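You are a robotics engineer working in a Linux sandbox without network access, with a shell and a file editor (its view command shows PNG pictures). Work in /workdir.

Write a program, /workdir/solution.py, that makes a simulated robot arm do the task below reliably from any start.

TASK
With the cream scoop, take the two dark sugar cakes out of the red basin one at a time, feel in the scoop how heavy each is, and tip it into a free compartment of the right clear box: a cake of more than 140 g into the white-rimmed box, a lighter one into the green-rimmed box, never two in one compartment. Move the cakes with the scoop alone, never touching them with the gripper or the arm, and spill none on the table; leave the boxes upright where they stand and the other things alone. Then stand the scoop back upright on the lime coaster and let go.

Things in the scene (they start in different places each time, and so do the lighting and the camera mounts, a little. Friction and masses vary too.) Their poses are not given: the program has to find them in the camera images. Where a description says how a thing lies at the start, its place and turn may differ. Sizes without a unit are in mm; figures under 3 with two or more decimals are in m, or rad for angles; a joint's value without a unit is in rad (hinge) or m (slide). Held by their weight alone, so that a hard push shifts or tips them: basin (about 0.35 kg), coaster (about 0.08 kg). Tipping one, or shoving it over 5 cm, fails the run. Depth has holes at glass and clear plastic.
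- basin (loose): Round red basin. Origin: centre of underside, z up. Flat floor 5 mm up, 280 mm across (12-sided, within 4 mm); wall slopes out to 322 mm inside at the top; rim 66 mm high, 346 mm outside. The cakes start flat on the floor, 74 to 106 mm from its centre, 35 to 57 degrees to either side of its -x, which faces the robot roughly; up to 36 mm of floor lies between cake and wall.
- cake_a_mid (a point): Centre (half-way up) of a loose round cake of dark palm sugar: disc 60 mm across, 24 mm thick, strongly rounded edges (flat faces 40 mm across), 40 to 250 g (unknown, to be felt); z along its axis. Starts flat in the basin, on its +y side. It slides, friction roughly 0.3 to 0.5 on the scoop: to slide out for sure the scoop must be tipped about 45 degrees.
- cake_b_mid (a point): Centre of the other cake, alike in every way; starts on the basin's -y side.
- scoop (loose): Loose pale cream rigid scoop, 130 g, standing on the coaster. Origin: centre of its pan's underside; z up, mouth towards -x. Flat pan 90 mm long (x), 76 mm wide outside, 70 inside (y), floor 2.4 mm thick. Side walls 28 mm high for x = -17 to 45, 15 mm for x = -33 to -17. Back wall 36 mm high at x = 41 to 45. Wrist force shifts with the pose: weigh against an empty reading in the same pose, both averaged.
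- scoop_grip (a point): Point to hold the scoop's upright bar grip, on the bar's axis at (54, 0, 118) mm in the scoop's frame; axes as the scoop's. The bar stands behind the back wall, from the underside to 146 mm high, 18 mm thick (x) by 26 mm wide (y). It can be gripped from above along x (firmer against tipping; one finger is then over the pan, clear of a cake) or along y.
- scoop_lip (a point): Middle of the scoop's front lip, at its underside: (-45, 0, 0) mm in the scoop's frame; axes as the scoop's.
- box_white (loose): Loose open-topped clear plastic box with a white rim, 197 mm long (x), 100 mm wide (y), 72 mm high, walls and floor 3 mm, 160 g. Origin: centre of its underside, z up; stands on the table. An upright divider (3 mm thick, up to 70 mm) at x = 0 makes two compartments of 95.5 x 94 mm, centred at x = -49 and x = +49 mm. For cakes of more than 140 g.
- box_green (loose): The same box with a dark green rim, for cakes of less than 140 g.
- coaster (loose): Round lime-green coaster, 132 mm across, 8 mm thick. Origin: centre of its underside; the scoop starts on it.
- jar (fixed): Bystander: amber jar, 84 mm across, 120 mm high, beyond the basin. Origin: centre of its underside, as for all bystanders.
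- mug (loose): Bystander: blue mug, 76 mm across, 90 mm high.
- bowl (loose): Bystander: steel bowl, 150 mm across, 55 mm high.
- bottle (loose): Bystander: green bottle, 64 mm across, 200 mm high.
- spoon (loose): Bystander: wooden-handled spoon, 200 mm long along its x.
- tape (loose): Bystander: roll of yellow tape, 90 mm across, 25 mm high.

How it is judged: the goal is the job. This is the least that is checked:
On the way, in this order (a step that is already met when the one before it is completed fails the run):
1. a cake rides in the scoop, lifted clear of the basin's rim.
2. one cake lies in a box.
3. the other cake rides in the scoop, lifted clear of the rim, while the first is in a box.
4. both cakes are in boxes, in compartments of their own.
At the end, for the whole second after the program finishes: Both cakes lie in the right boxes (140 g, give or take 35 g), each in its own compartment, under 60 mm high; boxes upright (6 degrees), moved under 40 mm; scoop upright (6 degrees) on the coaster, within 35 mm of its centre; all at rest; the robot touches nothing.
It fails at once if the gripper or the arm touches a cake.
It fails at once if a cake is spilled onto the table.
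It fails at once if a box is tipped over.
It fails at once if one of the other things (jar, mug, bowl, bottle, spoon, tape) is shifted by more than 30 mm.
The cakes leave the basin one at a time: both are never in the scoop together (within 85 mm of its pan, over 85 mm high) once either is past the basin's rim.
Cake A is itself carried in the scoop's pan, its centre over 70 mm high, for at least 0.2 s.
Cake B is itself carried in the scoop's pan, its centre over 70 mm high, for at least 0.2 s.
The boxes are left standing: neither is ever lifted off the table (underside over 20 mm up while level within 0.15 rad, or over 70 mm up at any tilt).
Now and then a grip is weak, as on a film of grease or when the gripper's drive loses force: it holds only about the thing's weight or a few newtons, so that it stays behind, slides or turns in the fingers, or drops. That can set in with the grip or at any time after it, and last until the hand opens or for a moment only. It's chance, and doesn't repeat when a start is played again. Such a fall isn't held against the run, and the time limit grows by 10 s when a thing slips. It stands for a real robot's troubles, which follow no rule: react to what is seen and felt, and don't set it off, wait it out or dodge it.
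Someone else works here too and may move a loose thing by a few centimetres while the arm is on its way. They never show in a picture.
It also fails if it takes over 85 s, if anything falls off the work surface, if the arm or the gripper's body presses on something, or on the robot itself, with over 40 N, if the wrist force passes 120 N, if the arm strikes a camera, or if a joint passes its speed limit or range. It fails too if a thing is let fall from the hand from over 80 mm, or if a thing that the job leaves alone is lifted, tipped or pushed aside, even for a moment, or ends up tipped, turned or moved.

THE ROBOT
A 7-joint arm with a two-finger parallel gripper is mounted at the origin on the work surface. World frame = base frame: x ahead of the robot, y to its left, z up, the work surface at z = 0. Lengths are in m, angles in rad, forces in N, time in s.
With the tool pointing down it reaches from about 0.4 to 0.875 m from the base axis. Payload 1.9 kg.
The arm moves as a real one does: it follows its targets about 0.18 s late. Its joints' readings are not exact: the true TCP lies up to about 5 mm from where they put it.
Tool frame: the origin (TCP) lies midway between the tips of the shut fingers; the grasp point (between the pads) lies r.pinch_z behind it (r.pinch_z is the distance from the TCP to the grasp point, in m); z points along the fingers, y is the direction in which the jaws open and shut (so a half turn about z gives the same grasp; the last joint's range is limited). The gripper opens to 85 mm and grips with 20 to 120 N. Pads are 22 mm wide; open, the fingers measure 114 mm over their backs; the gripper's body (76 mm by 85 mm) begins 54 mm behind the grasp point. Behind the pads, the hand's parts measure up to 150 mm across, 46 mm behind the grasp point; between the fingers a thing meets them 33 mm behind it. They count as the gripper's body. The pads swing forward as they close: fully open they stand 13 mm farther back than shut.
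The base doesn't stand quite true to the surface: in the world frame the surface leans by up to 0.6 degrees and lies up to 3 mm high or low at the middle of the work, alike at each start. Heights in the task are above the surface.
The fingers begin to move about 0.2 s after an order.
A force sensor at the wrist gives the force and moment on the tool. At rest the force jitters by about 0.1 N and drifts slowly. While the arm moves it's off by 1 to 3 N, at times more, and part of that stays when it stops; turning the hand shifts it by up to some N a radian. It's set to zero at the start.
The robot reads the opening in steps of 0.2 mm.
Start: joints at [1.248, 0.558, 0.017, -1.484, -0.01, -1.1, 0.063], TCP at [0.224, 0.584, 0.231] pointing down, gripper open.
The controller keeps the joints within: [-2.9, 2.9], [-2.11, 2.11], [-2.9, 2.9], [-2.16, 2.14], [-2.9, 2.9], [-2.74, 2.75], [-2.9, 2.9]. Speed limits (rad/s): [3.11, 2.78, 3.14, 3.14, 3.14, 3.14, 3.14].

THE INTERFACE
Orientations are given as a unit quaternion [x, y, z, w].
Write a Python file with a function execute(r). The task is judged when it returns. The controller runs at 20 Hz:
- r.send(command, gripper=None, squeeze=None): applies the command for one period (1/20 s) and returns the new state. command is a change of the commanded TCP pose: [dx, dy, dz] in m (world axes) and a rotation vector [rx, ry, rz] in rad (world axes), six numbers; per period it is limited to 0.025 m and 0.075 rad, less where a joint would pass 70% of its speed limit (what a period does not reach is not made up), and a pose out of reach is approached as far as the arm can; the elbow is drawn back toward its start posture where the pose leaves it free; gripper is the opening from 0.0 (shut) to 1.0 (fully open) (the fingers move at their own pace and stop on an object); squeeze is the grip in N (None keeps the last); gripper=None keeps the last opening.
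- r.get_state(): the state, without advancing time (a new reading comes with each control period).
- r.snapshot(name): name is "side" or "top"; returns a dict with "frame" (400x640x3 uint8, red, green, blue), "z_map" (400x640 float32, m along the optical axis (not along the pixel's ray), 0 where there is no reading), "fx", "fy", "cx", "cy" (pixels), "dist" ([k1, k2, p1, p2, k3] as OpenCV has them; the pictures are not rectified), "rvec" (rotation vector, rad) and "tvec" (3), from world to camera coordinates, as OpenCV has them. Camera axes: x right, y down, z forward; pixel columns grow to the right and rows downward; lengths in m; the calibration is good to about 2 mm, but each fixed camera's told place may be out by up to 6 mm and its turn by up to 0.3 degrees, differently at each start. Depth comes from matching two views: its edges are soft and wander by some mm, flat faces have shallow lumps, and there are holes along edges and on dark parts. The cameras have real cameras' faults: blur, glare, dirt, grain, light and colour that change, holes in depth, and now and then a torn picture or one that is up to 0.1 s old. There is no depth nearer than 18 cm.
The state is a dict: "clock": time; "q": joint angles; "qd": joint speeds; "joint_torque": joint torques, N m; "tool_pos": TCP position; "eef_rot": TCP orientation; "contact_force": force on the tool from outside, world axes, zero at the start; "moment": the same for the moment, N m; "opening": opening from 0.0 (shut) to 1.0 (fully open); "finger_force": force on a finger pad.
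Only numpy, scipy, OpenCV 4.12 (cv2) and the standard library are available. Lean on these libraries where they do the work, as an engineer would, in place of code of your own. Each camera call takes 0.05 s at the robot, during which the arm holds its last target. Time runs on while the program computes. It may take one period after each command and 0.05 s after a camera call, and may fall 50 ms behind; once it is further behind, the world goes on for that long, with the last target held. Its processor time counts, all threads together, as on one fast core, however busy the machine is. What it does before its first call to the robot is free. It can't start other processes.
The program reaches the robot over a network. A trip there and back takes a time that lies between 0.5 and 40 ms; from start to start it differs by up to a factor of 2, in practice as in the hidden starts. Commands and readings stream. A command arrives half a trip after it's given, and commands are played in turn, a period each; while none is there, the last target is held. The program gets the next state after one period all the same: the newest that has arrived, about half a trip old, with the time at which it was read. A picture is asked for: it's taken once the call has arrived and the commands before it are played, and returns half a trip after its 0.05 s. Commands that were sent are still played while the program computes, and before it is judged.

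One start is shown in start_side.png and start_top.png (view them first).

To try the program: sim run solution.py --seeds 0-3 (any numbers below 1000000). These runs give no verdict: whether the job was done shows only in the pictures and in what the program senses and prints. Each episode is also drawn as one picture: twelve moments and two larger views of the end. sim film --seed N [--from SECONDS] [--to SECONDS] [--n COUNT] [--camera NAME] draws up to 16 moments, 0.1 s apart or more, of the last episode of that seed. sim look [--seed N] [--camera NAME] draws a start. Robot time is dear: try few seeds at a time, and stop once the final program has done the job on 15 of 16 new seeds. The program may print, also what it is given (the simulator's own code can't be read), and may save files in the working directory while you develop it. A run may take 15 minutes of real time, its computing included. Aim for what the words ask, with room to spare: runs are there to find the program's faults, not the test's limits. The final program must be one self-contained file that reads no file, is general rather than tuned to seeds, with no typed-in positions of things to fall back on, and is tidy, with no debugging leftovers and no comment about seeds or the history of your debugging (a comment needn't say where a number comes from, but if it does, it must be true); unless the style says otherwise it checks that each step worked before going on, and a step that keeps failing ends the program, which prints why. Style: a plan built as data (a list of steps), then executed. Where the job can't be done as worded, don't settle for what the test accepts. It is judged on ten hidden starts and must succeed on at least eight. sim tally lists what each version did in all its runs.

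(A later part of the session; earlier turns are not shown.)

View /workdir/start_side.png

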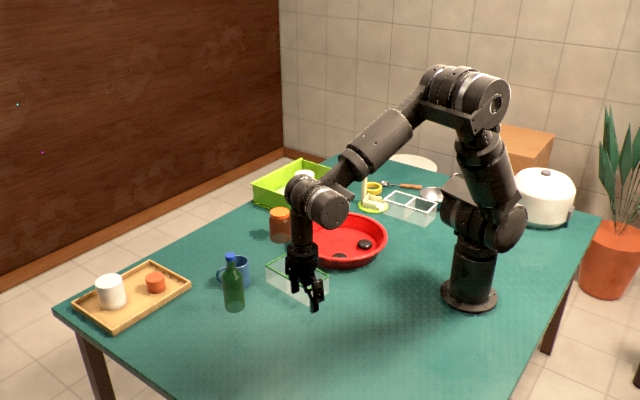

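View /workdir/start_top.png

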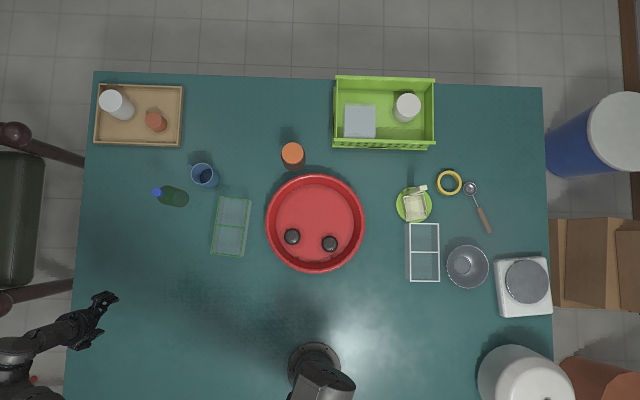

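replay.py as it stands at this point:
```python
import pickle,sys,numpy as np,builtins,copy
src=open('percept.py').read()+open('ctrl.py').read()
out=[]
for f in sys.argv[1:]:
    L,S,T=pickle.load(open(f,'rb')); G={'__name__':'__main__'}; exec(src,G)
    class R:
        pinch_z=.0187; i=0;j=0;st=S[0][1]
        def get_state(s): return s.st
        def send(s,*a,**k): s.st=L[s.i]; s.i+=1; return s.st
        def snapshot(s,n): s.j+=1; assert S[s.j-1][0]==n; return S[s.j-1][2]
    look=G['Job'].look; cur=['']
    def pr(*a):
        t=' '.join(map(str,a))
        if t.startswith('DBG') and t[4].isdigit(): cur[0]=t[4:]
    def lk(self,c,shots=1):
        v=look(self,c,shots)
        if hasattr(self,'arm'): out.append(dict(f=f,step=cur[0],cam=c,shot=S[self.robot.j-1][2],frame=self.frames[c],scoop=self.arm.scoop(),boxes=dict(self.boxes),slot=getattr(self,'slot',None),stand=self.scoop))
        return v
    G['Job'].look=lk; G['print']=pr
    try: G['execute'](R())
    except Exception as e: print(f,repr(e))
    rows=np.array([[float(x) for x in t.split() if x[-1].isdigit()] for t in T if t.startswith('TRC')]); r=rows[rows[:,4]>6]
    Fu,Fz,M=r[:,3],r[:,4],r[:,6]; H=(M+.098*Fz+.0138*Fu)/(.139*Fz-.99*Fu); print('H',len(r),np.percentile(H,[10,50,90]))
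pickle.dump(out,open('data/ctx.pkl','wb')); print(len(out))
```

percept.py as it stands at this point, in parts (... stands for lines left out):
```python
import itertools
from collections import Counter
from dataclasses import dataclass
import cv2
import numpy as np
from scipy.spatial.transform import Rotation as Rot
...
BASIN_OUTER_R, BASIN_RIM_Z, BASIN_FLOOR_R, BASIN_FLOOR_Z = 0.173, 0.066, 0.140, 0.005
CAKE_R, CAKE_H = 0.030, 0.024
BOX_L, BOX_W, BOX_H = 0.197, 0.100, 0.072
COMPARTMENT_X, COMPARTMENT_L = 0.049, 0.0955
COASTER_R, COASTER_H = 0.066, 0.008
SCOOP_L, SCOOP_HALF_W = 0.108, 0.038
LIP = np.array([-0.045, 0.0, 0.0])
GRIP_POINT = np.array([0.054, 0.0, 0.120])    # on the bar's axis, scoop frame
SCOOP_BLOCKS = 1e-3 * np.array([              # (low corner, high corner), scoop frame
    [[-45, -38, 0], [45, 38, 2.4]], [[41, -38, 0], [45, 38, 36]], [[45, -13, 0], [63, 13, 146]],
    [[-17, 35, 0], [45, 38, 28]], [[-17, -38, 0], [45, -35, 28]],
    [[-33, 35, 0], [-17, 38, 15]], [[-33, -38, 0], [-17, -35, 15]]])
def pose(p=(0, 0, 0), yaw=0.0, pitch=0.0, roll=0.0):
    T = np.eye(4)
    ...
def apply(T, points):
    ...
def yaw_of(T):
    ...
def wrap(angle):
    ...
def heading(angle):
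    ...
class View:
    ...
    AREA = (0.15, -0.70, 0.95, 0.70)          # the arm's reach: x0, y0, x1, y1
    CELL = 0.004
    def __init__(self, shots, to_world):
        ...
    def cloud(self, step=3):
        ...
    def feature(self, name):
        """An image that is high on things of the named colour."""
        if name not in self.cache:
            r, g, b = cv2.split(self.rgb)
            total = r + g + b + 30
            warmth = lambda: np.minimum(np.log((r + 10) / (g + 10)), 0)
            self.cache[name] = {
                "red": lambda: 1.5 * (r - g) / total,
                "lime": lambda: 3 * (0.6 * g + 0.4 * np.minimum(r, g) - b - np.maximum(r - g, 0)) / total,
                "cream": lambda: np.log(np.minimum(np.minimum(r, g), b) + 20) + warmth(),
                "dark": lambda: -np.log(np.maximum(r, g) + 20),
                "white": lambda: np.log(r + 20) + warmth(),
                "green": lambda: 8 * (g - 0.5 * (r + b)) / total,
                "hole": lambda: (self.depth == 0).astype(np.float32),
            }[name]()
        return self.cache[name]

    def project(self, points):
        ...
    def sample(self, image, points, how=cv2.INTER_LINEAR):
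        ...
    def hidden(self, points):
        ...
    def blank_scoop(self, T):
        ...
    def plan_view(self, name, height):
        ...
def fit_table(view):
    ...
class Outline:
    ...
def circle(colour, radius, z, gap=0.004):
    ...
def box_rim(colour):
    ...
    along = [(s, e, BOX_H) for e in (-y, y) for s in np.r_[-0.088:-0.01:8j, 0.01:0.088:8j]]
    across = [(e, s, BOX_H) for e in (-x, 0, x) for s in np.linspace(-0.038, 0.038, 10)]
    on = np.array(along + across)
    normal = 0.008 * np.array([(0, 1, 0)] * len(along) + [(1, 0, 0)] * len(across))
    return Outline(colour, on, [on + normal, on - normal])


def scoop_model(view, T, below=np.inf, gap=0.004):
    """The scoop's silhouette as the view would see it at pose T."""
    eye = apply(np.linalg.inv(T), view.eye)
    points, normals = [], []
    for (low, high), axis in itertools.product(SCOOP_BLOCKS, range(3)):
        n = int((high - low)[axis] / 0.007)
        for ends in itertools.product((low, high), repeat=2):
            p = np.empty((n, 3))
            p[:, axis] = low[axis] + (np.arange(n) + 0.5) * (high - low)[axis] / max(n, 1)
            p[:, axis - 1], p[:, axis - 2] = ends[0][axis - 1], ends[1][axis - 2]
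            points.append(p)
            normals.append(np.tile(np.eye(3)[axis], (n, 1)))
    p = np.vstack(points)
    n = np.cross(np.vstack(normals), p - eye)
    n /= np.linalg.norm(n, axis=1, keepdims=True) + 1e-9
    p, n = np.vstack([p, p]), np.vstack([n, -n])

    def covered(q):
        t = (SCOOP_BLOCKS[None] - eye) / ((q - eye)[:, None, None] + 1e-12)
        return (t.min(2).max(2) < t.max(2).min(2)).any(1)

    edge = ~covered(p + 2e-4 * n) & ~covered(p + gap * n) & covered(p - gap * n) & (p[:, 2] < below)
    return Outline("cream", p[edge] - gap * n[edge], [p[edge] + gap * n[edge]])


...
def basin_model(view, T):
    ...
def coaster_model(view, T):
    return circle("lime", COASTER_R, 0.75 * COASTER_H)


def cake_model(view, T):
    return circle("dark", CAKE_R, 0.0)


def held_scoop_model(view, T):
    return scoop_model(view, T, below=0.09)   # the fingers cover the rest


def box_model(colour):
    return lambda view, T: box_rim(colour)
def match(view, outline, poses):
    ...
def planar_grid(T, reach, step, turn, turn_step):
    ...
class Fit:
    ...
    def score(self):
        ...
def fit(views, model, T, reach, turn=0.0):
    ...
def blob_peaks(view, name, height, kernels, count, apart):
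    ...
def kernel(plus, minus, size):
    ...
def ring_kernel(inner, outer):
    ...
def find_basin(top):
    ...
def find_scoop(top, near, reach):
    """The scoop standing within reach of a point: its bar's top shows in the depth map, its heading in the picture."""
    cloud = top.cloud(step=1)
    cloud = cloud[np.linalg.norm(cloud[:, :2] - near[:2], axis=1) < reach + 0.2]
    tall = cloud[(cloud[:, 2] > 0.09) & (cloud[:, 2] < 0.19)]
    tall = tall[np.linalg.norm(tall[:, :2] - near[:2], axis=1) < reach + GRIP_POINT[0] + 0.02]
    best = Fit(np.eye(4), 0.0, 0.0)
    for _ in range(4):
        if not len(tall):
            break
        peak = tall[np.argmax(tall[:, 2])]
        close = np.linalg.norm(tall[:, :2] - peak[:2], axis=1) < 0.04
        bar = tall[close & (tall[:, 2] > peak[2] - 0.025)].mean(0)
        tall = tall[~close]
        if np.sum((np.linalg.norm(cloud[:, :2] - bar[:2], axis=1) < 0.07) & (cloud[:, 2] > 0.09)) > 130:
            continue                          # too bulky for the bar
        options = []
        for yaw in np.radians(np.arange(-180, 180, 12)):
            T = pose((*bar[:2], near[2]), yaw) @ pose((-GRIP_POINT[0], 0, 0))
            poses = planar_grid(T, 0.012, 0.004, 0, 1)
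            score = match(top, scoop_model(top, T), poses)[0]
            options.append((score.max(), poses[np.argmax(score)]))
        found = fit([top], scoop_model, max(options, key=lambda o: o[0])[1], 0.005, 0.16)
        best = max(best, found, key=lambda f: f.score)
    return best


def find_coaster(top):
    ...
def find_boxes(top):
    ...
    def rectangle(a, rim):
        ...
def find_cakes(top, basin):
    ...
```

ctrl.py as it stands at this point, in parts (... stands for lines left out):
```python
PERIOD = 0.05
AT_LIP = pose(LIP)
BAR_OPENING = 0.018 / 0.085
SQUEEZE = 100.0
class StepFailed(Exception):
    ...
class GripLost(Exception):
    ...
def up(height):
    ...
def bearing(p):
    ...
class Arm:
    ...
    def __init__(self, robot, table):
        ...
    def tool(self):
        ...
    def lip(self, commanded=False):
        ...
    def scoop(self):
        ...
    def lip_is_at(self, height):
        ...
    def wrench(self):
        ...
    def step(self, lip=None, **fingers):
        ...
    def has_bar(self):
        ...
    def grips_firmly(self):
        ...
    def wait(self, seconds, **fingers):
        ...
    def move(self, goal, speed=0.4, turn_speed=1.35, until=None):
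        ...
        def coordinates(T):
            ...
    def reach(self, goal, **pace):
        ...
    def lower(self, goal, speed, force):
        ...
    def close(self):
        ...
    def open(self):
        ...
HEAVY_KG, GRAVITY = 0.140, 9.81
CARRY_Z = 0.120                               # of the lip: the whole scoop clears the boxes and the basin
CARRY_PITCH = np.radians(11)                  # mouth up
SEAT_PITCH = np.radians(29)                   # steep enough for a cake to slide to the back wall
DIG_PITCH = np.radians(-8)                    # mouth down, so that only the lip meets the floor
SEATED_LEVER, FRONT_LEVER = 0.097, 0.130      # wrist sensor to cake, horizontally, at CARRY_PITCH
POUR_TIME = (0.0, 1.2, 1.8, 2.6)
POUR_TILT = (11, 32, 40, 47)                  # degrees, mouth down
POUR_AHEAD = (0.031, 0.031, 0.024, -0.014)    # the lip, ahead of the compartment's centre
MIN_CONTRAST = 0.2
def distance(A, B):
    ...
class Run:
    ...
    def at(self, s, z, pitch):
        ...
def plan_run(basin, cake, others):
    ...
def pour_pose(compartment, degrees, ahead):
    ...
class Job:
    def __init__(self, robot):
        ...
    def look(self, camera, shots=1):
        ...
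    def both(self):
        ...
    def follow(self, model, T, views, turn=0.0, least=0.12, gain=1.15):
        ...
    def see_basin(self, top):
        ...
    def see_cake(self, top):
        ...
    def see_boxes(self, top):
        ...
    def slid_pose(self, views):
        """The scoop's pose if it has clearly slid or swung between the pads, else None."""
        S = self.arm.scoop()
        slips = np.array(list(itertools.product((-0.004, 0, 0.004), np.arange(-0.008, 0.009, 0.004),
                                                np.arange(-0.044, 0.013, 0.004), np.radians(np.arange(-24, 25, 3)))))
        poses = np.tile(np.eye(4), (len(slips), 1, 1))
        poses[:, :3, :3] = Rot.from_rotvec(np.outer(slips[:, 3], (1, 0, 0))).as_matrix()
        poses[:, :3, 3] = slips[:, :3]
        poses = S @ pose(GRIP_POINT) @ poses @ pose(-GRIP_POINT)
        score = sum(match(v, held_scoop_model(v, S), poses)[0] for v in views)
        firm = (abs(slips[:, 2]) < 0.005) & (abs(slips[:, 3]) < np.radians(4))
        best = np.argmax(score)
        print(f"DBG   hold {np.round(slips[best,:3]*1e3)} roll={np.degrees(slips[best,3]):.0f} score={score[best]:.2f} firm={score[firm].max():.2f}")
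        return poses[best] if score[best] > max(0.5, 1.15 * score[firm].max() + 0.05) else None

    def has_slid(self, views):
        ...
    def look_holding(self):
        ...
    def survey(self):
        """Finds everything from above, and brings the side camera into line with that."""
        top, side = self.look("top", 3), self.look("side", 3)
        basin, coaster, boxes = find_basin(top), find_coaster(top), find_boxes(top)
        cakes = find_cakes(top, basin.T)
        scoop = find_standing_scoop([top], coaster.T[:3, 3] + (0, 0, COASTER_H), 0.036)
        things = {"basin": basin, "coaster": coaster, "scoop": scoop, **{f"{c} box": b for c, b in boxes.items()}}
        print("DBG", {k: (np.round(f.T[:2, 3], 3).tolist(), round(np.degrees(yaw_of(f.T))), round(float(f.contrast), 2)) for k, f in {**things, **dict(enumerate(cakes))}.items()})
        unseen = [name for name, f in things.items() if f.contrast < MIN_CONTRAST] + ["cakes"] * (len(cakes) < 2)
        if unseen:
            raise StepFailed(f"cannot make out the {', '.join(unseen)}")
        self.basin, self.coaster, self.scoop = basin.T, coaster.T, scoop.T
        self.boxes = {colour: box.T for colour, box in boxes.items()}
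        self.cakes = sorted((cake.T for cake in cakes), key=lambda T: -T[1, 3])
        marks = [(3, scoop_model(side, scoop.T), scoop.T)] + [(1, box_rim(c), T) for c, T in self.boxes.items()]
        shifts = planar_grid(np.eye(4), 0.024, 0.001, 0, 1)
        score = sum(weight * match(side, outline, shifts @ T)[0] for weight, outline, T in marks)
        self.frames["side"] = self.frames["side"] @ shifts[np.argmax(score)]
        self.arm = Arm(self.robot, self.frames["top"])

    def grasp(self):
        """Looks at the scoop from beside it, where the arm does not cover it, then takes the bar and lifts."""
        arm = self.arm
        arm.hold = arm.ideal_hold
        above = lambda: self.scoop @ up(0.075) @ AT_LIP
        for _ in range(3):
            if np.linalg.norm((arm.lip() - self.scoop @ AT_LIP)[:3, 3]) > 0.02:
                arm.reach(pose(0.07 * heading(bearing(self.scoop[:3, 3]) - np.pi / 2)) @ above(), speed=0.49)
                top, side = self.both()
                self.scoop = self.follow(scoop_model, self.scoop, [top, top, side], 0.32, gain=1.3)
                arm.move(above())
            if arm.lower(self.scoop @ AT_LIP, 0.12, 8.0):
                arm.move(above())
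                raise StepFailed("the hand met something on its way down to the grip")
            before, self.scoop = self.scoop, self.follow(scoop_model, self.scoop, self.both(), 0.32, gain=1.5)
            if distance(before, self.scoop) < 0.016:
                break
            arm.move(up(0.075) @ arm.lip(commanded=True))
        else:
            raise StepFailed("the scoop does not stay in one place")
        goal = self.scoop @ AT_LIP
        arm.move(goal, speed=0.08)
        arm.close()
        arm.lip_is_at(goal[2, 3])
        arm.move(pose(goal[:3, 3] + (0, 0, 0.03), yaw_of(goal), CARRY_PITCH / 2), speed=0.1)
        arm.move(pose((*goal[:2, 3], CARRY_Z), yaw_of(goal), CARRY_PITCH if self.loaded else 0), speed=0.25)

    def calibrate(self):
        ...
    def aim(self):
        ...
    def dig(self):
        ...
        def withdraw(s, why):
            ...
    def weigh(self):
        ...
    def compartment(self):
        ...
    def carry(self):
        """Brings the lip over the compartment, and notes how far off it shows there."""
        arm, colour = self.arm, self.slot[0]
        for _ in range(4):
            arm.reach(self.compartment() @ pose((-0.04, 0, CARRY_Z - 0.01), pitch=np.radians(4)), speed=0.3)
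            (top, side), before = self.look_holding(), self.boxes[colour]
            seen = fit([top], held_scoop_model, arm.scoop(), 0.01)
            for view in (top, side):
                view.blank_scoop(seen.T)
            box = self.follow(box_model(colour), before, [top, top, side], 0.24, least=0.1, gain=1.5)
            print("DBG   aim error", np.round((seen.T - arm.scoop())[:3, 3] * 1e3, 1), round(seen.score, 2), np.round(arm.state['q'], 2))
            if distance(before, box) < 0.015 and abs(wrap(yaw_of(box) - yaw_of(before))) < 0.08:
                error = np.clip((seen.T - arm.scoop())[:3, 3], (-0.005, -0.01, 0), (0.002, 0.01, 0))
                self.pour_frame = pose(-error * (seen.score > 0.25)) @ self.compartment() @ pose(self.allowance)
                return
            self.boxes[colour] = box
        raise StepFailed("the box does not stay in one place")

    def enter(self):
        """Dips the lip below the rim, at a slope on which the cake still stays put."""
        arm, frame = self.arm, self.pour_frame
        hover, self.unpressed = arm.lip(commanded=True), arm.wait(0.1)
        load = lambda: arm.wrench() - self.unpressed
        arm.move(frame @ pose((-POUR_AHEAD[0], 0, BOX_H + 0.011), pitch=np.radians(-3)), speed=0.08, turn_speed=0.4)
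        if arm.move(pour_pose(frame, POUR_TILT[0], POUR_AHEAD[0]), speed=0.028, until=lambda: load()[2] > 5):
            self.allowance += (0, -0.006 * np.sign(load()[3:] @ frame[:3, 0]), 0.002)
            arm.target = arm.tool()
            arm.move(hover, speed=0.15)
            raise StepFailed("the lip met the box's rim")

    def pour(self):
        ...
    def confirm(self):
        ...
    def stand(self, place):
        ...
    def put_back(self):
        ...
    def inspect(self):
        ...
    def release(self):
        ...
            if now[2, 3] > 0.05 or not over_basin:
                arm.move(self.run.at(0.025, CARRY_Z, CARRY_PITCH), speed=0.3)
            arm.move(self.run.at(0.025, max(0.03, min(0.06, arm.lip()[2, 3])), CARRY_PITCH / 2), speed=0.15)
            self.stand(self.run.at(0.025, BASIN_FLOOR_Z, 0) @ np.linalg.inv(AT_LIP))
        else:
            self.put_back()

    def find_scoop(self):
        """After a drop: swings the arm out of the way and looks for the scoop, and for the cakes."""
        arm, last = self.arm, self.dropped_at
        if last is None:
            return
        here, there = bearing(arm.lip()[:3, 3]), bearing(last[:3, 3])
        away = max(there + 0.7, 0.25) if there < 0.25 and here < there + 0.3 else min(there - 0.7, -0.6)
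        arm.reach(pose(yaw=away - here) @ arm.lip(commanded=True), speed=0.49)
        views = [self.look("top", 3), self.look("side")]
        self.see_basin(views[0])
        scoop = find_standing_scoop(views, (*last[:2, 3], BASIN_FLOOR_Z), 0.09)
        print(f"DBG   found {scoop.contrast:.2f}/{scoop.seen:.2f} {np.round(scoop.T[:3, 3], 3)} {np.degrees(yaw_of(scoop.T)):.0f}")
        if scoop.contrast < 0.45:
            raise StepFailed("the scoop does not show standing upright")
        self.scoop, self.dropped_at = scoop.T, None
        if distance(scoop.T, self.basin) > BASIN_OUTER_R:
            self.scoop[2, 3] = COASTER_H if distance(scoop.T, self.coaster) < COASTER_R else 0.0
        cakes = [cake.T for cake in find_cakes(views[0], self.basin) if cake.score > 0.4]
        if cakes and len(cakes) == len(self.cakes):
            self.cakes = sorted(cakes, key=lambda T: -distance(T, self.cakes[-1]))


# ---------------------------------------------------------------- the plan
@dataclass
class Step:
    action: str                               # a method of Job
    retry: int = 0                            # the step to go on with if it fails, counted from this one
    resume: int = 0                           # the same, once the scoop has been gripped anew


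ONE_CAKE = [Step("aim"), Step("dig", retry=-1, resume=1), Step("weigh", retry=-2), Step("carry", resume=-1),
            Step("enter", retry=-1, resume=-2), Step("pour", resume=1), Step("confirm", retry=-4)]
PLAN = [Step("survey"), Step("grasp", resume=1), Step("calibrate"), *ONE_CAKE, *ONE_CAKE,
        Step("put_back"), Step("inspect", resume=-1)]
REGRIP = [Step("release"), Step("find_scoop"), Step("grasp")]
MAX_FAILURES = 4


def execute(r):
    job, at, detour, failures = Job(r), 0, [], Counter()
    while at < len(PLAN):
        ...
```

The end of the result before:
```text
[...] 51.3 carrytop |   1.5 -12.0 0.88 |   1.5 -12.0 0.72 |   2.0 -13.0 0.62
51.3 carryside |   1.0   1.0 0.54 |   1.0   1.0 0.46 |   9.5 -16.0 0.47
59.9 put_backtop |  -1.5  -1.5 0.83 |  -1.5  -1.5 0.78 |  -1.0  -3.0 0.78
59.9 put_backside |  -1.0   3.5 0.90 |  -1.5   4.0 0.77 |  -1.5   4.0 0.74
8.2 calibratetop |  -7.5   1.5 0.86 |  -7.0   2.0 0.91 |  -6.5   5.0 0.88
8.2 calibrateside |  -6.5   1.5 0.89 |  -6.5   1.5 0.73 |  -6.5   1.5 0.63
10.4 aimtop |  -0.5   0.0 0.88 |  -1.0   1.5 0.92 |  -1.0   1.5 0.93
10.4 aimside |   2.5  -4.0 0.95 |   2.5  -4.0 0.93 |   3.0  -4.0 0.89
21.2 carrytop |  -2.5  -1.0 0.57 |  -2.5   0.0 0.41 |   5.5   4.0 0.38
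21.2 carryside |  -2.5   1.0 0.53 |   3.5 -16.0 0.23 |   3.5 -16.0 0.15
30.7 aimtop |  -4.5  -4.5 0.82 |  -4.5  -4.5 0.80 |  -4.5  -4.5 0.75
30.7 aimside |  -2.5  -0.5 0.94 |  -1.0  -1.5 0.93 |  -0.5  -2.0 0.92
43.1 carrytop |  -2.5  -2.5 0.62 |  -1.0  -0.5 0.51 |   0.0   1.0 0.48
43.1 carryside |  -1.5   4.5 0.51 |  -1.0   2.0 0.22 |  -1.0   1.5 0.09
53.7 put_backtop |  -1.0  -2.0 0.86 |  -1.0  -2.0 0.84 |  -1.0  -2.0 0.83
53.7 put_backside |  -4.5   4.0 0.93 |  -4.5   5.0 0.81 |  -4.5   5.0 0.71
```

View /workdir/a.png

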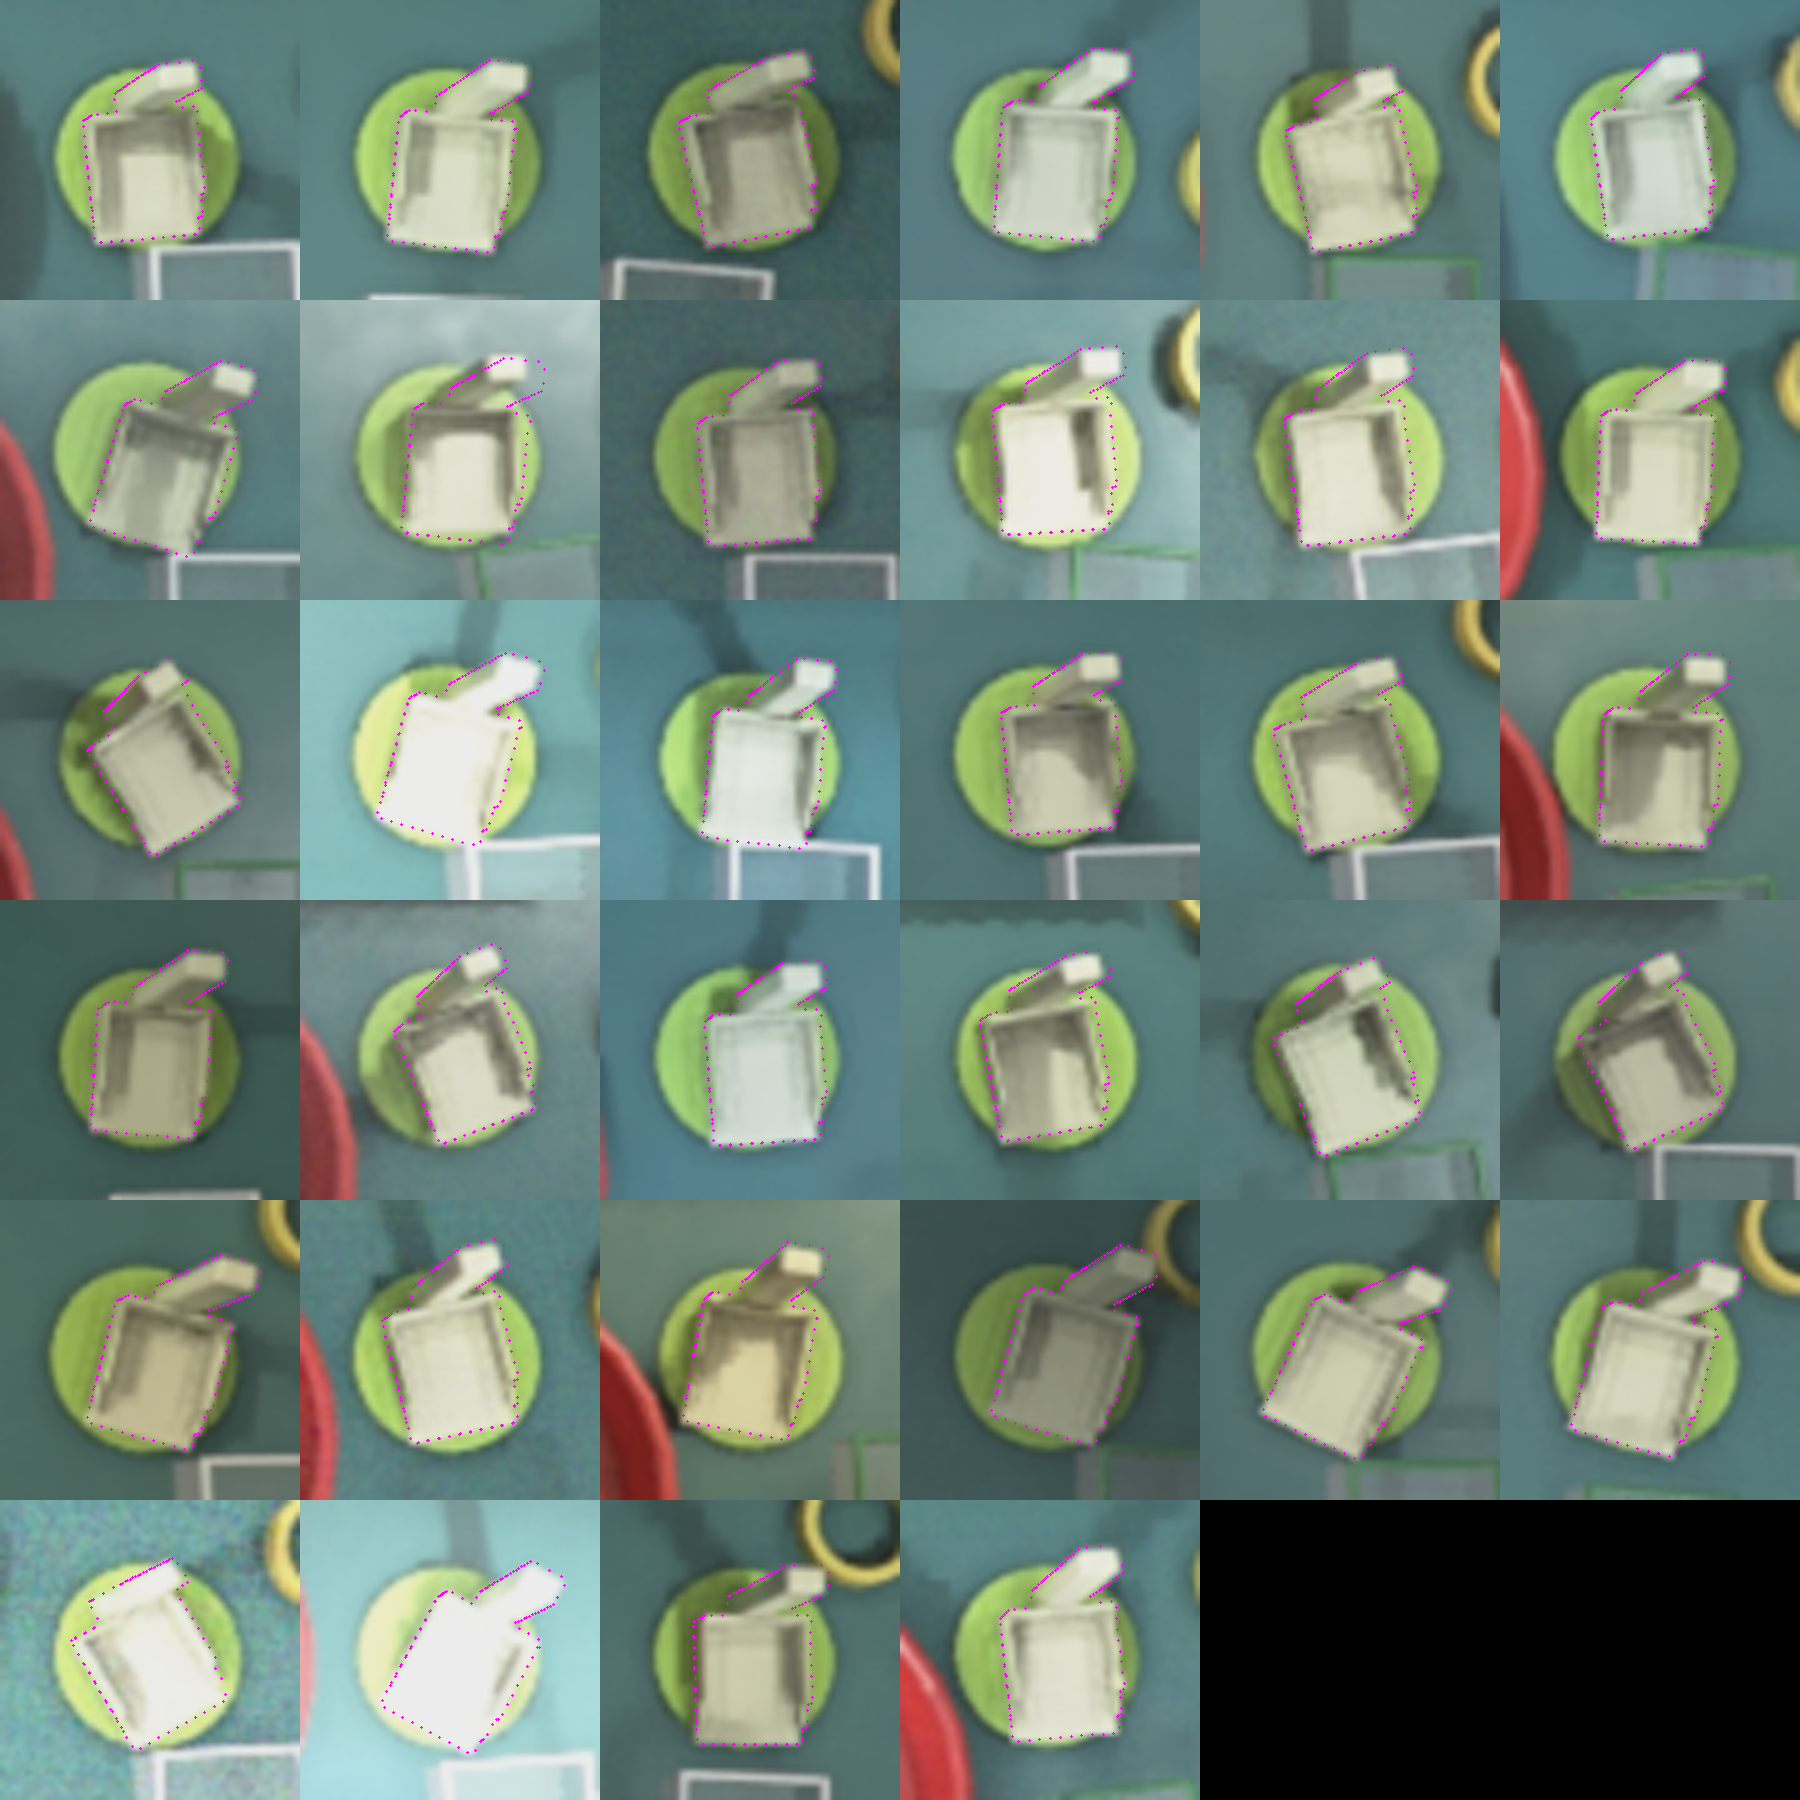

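```bash
cd /workdir; python3 - <<'E'
def rep(a,b,n=1):
    global s
    assert s.count(a)==n,(a,s.count(a))
    s=s.replace(a,b)
def between(a,b,new):
    global s
    i=s.index(a);j=s.index(b,i); s=s[:i]+new+s[j:]
s=open('percept.py').read()
between("            r, g, b = cv2.split","        return self.cache[name]",'''            r, g, b = cv2.split(self.rgb)
            total = r + g + b + 30
            low, high = cv2.min(cv2.min(r, g), b) + 20, cv2.max(cv2.max(r, g), b) + 20
            warmth = lambda: np.minimum(np.log((r + 10) / (g + 10)), 0)
            self.cache[name] = {
                "red": lambda: 1.5 * (r - g) / total,
                "lime": lambda: 3 * (0.6 * g + 0.4 * np.minimum(r, g) - b - np.maximum(r - g, 0)) / total,
                "cream": lambda: np.log(low) + warmth(),
                "pale": lambda: 0.3 * np.log(low) + 1.7 * np.log(low / high) + 0.5 * warmth(),
                "dark": lambda: -np.log(np.maximum(r, g) + 20),
                "white": lambda: np.log(r + 20) + warmth(),
                "green": lambda: 8 * (g - 0.5 * (r + b)) / total,
                "hole": lambda: (self.depth == 0).astype(np.float32),
            }[name]()
''')
rep("def scoop_model(view, T, below=np.inf, gap=0.004):",'def scoop_model(view, T, colour="cream", below=np.inf, gap=0.004):')
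rep('return Outline("cream", p[edge]','return Outline(colour, p[edge]')
rep("def held_scoop_model",'''def standing_scoop_model(view, T):
    return scoop_model(view, T, "pale")       # from above: the walls' shadows in the pan must not count


def held_scoop_model''')
rep("match(top, scoop_model(top, T), poses)","match(top, standing_scoop_model(top, T), poses)")
rep("fit([top], scoop_model, max(","fit([top], standing_scoop_model, max(")
rep("        best = max(best, found, key=lambda f: f.score)\n","        best = max(best, found, key=lambda f: f.score)\n")
open('percept.py','w').write(s)
s=open('ctrl.py').read()
rep("find_standing_scoop([top], coaster.T[:3, 3] + (0, 0, COASTER_H), 0.036)","find_scoop(top, coaster.T[:3, 3] + (0, 0, COASTER_H), 0.03)")
rep('''                top, side = self.both()
                self.scoop = self.follow(scoop_model, self.scoop, [top, top, side], 0.32, gain=1.3)''','''                self.scoop = self.follow(standing_scoop_model, self.scoop, [self.look("top")], 0.32, 0.3, gain=1.3)''')
rep("pose(goal[:3, 3] + (0, 0, 0.03), yaw_of(goal), CARRY_PITCH / 2)","goal @ pose((0.005, 0, 0.03), pitch=CARRY_PITCH / 2)")
rep("pose((*goal[:2, 3], CARRY_Z), yaw_of(goal), CARRY_PITCH if self.loaded else 0)","goal @ pose((0.008, 0, CARRY_Z - goal[2, 3]), pitch=CARRY_PITCH * self.loaded)")
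between("            arm.reach(self.compartment() @ pose((-0.04","    def enter(",'''            arm.reach(self.compartment() @ pose((-0.058, 0, CARRY_Z - 0.01), pitch=np.radians(4)), speed=0.3)
            top, before = self.look_holding()[0], self.boxes[colour]
            seen = fit([top], held_scoop_model, arm.scoop(), 0.014)
            top.blank_scoop(seen.T)
            box = self.follow(box_model(colour), before, [top], 0.24, least=0.1, gain=1.5)
            print("DBG   aim error", np.round((seen.T - arm.scoop())[:3, 3] * 1e3, 1), round(seen.score, 2), np.round(arm.state['q'], 2))
            if distance(before, box) < 0.015 and abs(wrap(yaw_of(box) - yaw_of(before))) < 0.08:
                error = (seen.T - arm.scoop())[:3, 3] * (seen.score > 0.25)
                error[0] = np.clip(error[0], -0.005, 0.002)
                self.pour_frame = pose(-error) @ self.compartment() @ pose(self.allowance)
                return
            self.boxes[colour] = box
        raise StepFailed("the box does not stay in one place")

''')
rep("pitch=np.radians(-3)), speed=0.08, turn_speed=0.4)","pitch=np.radians(-3)), speed=0.08)")
rep("max(0.5, 1.15 * score[firm].max() + 0.05)","max(0.5, 1.2 * score[firm].max() + 0.08)")
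rep('''        views = [self.look("top", 3), self.look("side")]
        self.see_basin(views[0])
        scoop = find_standing_scoop(views, (*last[:2, 3], BASIN_FLOOR_Z), 0.09)''','''        top = self.look("top", 3)
        self.see_basin(top)
        scoop = find_scoop(top, np.r_[last[:2, 3], BASIN_FLOOR_Z], 0.1)''')
rep("find_cakes(views[0], self.basin)","find_cakes(top, self.basin)")
rep("if scoop.contrast < 0.45:","if scoop.score < 0.35:")
rep("def find_scoop(self)","def search(self)"); rep('Step("find_scoop")','Step("search")')
open('ctrl.py','w').write(s)
E
cat percept.py ctrl.py wrap.py > dev.py; F='follow red|hold \[.*'; sim run dev.py --seeds 8,9,11,13 > out.txt; grep -vE "follow red|^    [0-9.]+ (pour|confirm|weigh|dig|enter)$" out.txt; sim tally | tail -2
```

```text
seed 8: ran (63.03 s, 1.45 s of it while the program computed)
  peaks (forces smoothed over 0.04 s; joint_speed as a share of its limit): {'wrist_N': 20.72, 'joint_speed': 0.57}
  printed:
    data/r18400979
    0.0 survey
    {'basin': ([0.522, 0.026], 0, 0.76), 'coaster': ([0.576, -0.336], 0, 0.63), 'scoop': ([0.557, -0.338], 1, 0.81), 'green box': ([0.462, 0.293], 2, 0.78), 'white box': ([0.391, -0.321], -1, 0.88), 0: ([0.458, 0.078], 0, 0.88), 1: ([0.463, -0.053], 0, 0.61)}
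    0.8 grasp
      follow pale d=0.0 dyaw=0.0 c=0.81 seen=1.00 stay=0.81/1.00
      follow cream d=8.5 dyaw=1.3 c=0.63 seen=0.72 stay=0.56/0.72
    8.1 calibrate
      hold [ 0. -4.  4.] roll=0 score=1.53 firm=1.53
      cal err=[-4.6 -0.4] off=0.2 top=0.83/0.85 side=0.89/1.00 [ 1.5 -5. ]
      follow dark d=0.0 dyaw=0.0 c=0.89 seen=1.00 stay=0.89/1.00
      follow green d=0.0 dyaw=0.0 c=0.73 seen=1.00 stay=0.73/1.00
      follow white d=0.5 dyaw=-1.4 c=0.85 seen=0.45 stay=0.87/0.44
    10.5 aim
      hold [0. 0. 0.] roll=0 score=1.05 firm=1.05
      follow dark d=0.0 dyaw=0.0 c=0.89 seen=1.00 stay=0.89/1.00
      follow dark d=60.3 dyaw=0.0 c=0.15 seen=0.48 stay=0.00/0.00
      floor 3.9 at 40
      hold [ 4.  4. -4.] roll=-3 score=1.00 firm=1.00
      weigh force 251 g moment 248 g
      follow green d=0.0 dyaw=0.0 c=0.77 seen=1.00 stay=0.77/1.00
      follow white d=0.0 dyaw=0.0 c=0.88 seen=1.00 stay=0.88/1.00
    21.5 carry
      hold [ 0. -8.  0.] roll=3 score=0.83 firm=0.83
      follow white d=0.0 dyaw=-0.8 c=0.63 seen=0.35 stay=0.62/0.34
      aim error [-1.5  2.   0. ] 0.34 [-0.32  0.48 -0.46 -1.77  0.33 -0.9   0.66]
      lift 4.7
      cake in box 0.77/0.94 at [-12.   4.  15.]
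    a cake of 249 g lies in the white-rimmed box
    31.4 aim
      hold [-4. -4. -4.] roll=0 score=1.58 firm=1.58
      follow dark d=1.8 dyaw=0.0 c=0.60 seen=1.00 stay=0.58/1.00
      follow dark d=1.6 dyaw=0.0 c=0.60 seen=1.00 stay=0.59/1.00
      floor 4.3 at 38
      hold [-4. -4. -4.] roll=0 score=1.51 firm=1.51
      weigh force 56 g moment 73 g
      follow green d=1.8 dyaw=0.9 c=0.75 seen=0.26 stay=0.77/0.19
      follow white d=1.0 dyaw=-0.5 c=0.88 seen=1.00 stay=0.86/1.00
    44.3 carry
      hold [ 0. -4. 12.] roll=9 score=1.20 firm=1.18
      follow green d=1.6 dyaw=0.5 c=0.76 seen=0.37 stay=0.75/0.34
      aim error [  2.  -10.5   0. ] 0.84 [ 1.06  0.63 -0.63 -1.64  0.39 -0.95  1.85]
      lift 0.0
      cake in box 0.82/0.56 at [-9. -6. 15.]
    a cake of 68 g lies in the green-rimmed box
    55.5 put_back
      hold [0. 4. 0.] roll=-3 score=1.61 firm=1.61
      follow lime d=1.5 dyaw=0.0 c=0.78 seen=0.60 stay=0.78/0.58
    60.5 inspect
      follow lime d=1.0 dyaw=0.0 c=0.71 seen=1.00 stay=0.71/1.00
      final 0.75/1.00 off 2
    the scoop stands on the coaster
seed 9: ran (63.33 s, 1.52 s of it while the program computed)
  peaks (forces smoothed over 0.04 s; joint_speed as a share of its limit): {'wrist_N': 20.96, 'joint_speed': 0.59}
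  printed:
    data/r18401246
    0.0 survey
    {'basin': ([0.6, 0.007], 0, 0.7), 'coaster': ([0.556, -0.321], 0, 0.65), 'scoop': ([0.545, -0.321], 30, 0.91), 'green box': ([0.403, 0.376], 3, 0.48), 'white box': ([0.389, -0.363], 4, 0.69), 0: ([0.545, -0.077], 0, 0.84), 1: ([0.525, 0.064], 0, 0.74)}
    0.8 grasp
      follow pale d=0.5 dyaw=0.0 c=0.90 seen=0.95 stay=0.90/0.95
      follow cream d=3.2 dyaw=-1.4 c=0.81 seen=0.50 stay=0.80/0.50
    8.2 calibrate
      hold [-4. -8.  0.] roll=3 score=1.30 firm=1.30
      cal err=[1.2 4.5] off=-3.3 top=0.69/0.58 side=0.93/1.00 [ 1.5 -0.5]
      follow dark d=0.0 dyaw=0.0 c=0.71 seen=1.00 stay=0.71/1.00
      follow green d=0.5 dyaw=0.5 c=0.44 seen=1.00 stay=0.44/1.00
      follow white d=7.9 dyaw=-3.7 c=0.58 seen=0.06 stay=0.39/0.06
    10.8 aim
      hold [-4.  0.  4.] roll=0 score=1.04 firm=1.04
      follow dark d=2.5 dyaw=0.0 c=0.67 seen=0.85 stay=0.68/0.79
      follow dark d=57.8 dyaw=0.0 c=0.76 seen=0.15 stay=0.00/0.00
      floor 4.8 at 36
      hold [-4.  0.  4.] roll=0 score=1.01 firm=1.01
      weigh force 219 g moment 210 g
      follow green d=0.5 dyaw=0.5 c=0.44 seen=1.00 stay=0.44/1.00
      follow white d=1.5 dyaw=0.9 c=0.60 seen=1.00 stay=0.56/1.00
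    21.7 carry
      hold [0. 0. 0.] roll=0 score=1.62 firm=1.62
      follow white d=2.5 dyaw=0.5 c=0.56 seen=0.42 stay=0.52/0.37
      aim error [-1.  0.  0.] 0.81 [-0.45  0.53 -0.42 -1.71  0.34 -0.91  0.49]
      lift 0.0
      cake in box 0.83/0.71 at [-13.   6.  15.]
    a cake of 213 g lies in the white-rimmed box
    31.6 aim
      hold [-4.  0.  4.] roll=0 score=1.67 firm=1.67
      follow dark d=1.4 dyaw=0.0 c=0.84 seen=1.00 stay=0.82/1.00
      follow dark d=1.4 dyaw=0.0 c=0.82 seen=1.00 stay=0.80/1.00
      floor 4.7 at 36
      hold [-4.  0.  0.] roll=0 score=1.63 firm=1.63
      weigh force 68 g moment 50 g
      follow green d=0.5 dyaw=0.5 c=0.55 seen=0.69 stay=0.54/0.69
      follow white d=1.4 dyaw=-0.5 c=0.53 seen=1.00 stay=0.50/1.00
    44.3 carry
      hold [-4. -8.  4.] roll=6 score=1.16 firm=1.16
      follow green d=0.5 dyaw=0.5 c=0.46 seen=0.39 stay=0.45/0.39
      aim error [  8.5 -15.    0. ] 0.31 [ 1.25  0.64 -0.64 -1.66  0.4  -0.92  2.  ]
      lift 0.0
      cake in box 0.80/1.00 at [ -9. -16.  15.]
    a cake of 55 g lies in the green-rimmed box
    55.6 put_back
      hold [ 0. -4.  0.] roll=3 score=1.61 firm=1.61
      follow lime d=3.6 dyaw=0.0 c=0.72 seen=0.56 stay=0.60/0.56
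    60.8 inspect
      follow lime d=3.6 dyaw=0.0 c=0.62 seen=0.94 stay=0.52/0.92
      final 0.77/0.99 off 3
    the scoop stands on the coaster
seed 11: ran (62.66 s, 1.49 s of it while the program computed)
  peaks (forces smoothed over 0.04 s; joint_speed as a share of its limit): {'wrist_N': 20.58, 'joint_speed': 0.65}
  printed:
    data/r18401115
    0.0 survey
    {'basin': ([0.564, 0.01], 0, 0.53), 'coaster': ([0.573, -0.266], 0, 0.43), 'scoop': ([0.559, -0.271], -29, 0.8), 'green box': ([0.439, 0.291], 7, 0.59), 'white box': ([0.396, -0.303], 4, 0.57), 0: ([0.496, 0.071], 0, 0.69), 1: ([0.521, -0.067], 0, 0.64)}
    0.8 grasp
      follow pale d=0.0 dyaw=0.0 c=0.84 seen=1.00 stay=0.84/1.00
      follow cream d=1.8 dyaw=0.8 c=0.66 seen=0.68 stay=0.65/0.68
    8.0 calibrate
      hold [-4.  0.  4.] roll=-3 score=1.08 firm=1.08
      cal err=[-4.2  2.9] off=-0.7 top=0.56/0.57 side=0.79/1.00 [ 2.5 -4.5]
      follow dark d=0.0 dyaw=0.0 c=0.64 seen=1.00 stay=0.64/1.00
      follow green d=0.0 dyaw=-0.5 c=0.40 seen=1.00 stay=0.40/1.00
      follow white d=4.7 dyaw=4.4 c=0.26 seen=0.16 stay=-0.01/0.15
    9.9 aim
      hold [-4.  4.  0.] roll=-3 score=1.00 firm=1.00
      follow dark d=0.5 dyaw=0.0 c=0.67 seen=1.00 stay=0.67/1.00
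      follow dark d=55.1 dyaw=0.0 c=0.14 seen=0.48 stay=0.00/0.00
      floor 4.4 at 38
      hold [-4.  4.  0.] roll=-3 score=0.95 firm=0.95
      weigh force 67 g moment 68 g
      follow green d=0.5 dyaw=0.0 c=0.43 seen=0.90 stay=0.43/0.90
      follow white d=4.0 dyaw=0.8 c=0.53 seen=1.00 stay=0.31/1.00
    20.7 carry
      hold [ 4. -4. -8.] roll=9 score=1.23 firm=1.21
      follow green d=1.8 dyaw=0.0 c=0.64 seen=0.34 stay=0.59/0.32
      aim error [ -4. -15.   0.] 0.72 [ 0.98  0.51 -0.44 -1.76  0.23 -0.85  1.9 ]
      lift 0.0
      cake in box 0.69/1.00 at [-10.  -7.  15.]
    a cake of 68 g lies in the green-rimmed box
    30.5 aim
      hold [-4.  8. -4.] roll=0 score=1.13 firm=1.13
      follow dark d=0.5 dyaw=0.0 c=0.66 seen=1.00 stay=0.65/1.00
      follow dark d=0.7 dyaw=0.0 c=0.73 seen=1.00 stay=0.73/1.00
      floor 4.6 at 30
      hold [-4.  4.  0.] roll=3 score=1.10 firm=1.10
      weigh force 44 g moment 61 g
      follow green d=25.4 dyaw=-1.7 c=0.41 seen=0.27 stay=0.59/0.11
      follow white d=0.5 dyaw=0.0 c=0.67 seen=1.00 stay=0.67/1.00
    43.3 carry
      hold [ 4.  0. -4.] roll=6 score=1.20 firm=1.17
      follow green d=2.5 dyaw=1.7 c=0.59 seen=0.45 stay=0.63/0.39
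      aim error [ -4. -13.   0.] 0.67 [ 1.37  0.57 -0.84 -1.88  0.51 -0.86  1.76]
      lift 0.0
      cake in box 0.70/1.00 at [-11.  -9.  15.]
    a cake of 56 g lies in the green-rimmed box
    54.5 put_back
      hold [-4. -8.  0.] roll=3 score=1.35 firm=1.35
      follow lime d=2.1 dyaw=0.0 c=0.66 seen=0.56 stay=0.69/0.54
    60.1 inspect
      follow lime d=0.0 dyaw=0.0 c=0.48 seen=0.88 stay=0.48/0.88
      final 0.59/0.85 off 1
    the scoop stands on the coaster
seed 13: ran (62.18 s, 1.59 s of it while the program computed)
  peaks (forces smoothed over 0.04 s; joint_speed as a share of its limit): {'wrist_N': 24.51, 'joint_speed': 0.42}
  printed:
    data/r18400874
    0.0 survey
    {'basin': ([0.574, 0.059], 0, 0.73), 'coaster': ([0.615, -0.276], 0, 0.59), 'scoop': ([0.598, -0.283], 3, 0.8), 'green box': ([0.479, 0.342], 6, 0.58), 'white box': ([0.442, -0.307], -1, 0.83), 0: ([0.519, 0.13], 0, 0.86), 1: ([0.509, -0.009], 0, 0.87)}
    0.7 grasp
      follow pale d=0.5 dyaw=-0.5 c=0.82 seen=1.00 stay=0.82/1.00
      follow cream d=1.1 dyaw=3.2 c=0.79 seen=0.55 stay=0.78/0.53
    8.1 calibrate
      hold [-4. -8. -4.] roll=3 score=1.22 firm=1.22
      cal err=[2.5 7. ] off=-6.7 top=0.80/0.58 side=0.78/1.00 [ 4.  -6.5]
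      follow dark d=0.0 dyaw=0.0 c=0.85 seen=1.00 stay=0.85/1.00
      follow green d=0.5 dyaw=0.0 c=0.57 seen=1.00 stay=0.57/1.00
      follow white d=1.0 dyaw=0.5 c=0.81 seen=0.21 stay=0.78/0.19
    10.3 aim
      hold [0. 0. 0.] roll=0 score=1.17 firm=1.17
      follow dark d=0.5 dyaw=0.0 c=0.86 seen=1.00 stay=0.86/1.00
      follow dark d=61.3 dyaw=0.0 c=0.32 seen=0.60 stay=0.00/0.00
      floor 4.1 at 38
      hold [0. 0. 0.] roll=0 score=1.18 firm=1.18
      weigh force 153 g moment 146 g
      follow green d=0.7 dyaw=0.5 c=0.56 seen=1.00 stay=0.55/1.00
      follow white d=0.0 dyaw=0.0 c=0.82 seen=1.00 stay=0.82/1.00
    21.2 carry
      hold [ 0. -4. -4.] roll=3 score=1.49 firm=1.49
      follow white d=1.6 dyaw=0.9 c=0.69 seen=0.39 stay=0.72/0.34
      aim error [-2. -1.  0.] 0.65 [-0.32  0.52 -0.41 -1.71  0.32 -0.91  0.73]
      lift 1.6
      cake in box 0.55/0.73 at [-11.   5.  15.]
    a cake of 148 g lies in the white-rimmed box
    30.9 aim
      hold [-4.  0.  0.] roll=0 score=1.54 firm=1.54
      follow dark d=0.5 dyaw=0.0 c=0.77 seen=1.00 stay=0.77/1.00
      follow dark d=0.0 dyaw=0.0 c=0.81 seen=1.00 stay=0.81/1.00
      floor 4.8 at 36
      hold [-4.  8.  0.] roll=-3 score=1.54 firm=1.54
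      weigh force 240 g moment 232 g
      follow green d=1.1 dyaw=0.0 c=0.56 seen=0.39 stay=0.54/0.39
      follow white d=0.5 dyaw=0.9 c=0.66 seen=1.00 stay=0.65/1.00
    43.7 carry
      hold [ 0. -4. -4.] roll=3 score=1.46 firm=1.46
      follow white d=1.5 dyaw=0.0 c=0.71 seen=0.58 stay=0.67/0.56
      aim error [-1.5  0.   0. ] 0.75 [-0.26  0.49 -0.62 -1.84  0.46 -0.88  0.5 ]
      lift 0.0
      cake in box 0.73/1.00 at [-11.   1.  15.]
    a cake of 235 g lies in the white-rimmed box
    54.7 put_back
      hold [ 4. -4. -4.] roll=3 score=1.51 firm=1.51
      follow lime d=2.1 dyaw=0.0 c=0.65 seen=0.54 stay=0.63/0.54
    59.6 inspect
      follow lime d=2.1 dyaw=0.0 c=0.67 seen=0.98 stay=0.65/0.98
      final 0.75/0.98 off 4
    the scoop stands on the coaster
seed 8 drawn, picture: /workdir/pics/film_49_8.png
seed 9 drawn, picture: /workdir/pics/film_49_9.png
seed 11 drawn, picture: /workdir/pics/film_49_11.png
seed 13 drawn, picture: /workdir/pics/film_49_13.png
4 run
version 11, dev.py: 4 runs, on seeds 8-9,11,13; peak wrist force 24 N, highest fall 7 mm, largest shift of a thing to be left alone 15 mm
The program as it stands hasn't run.
```

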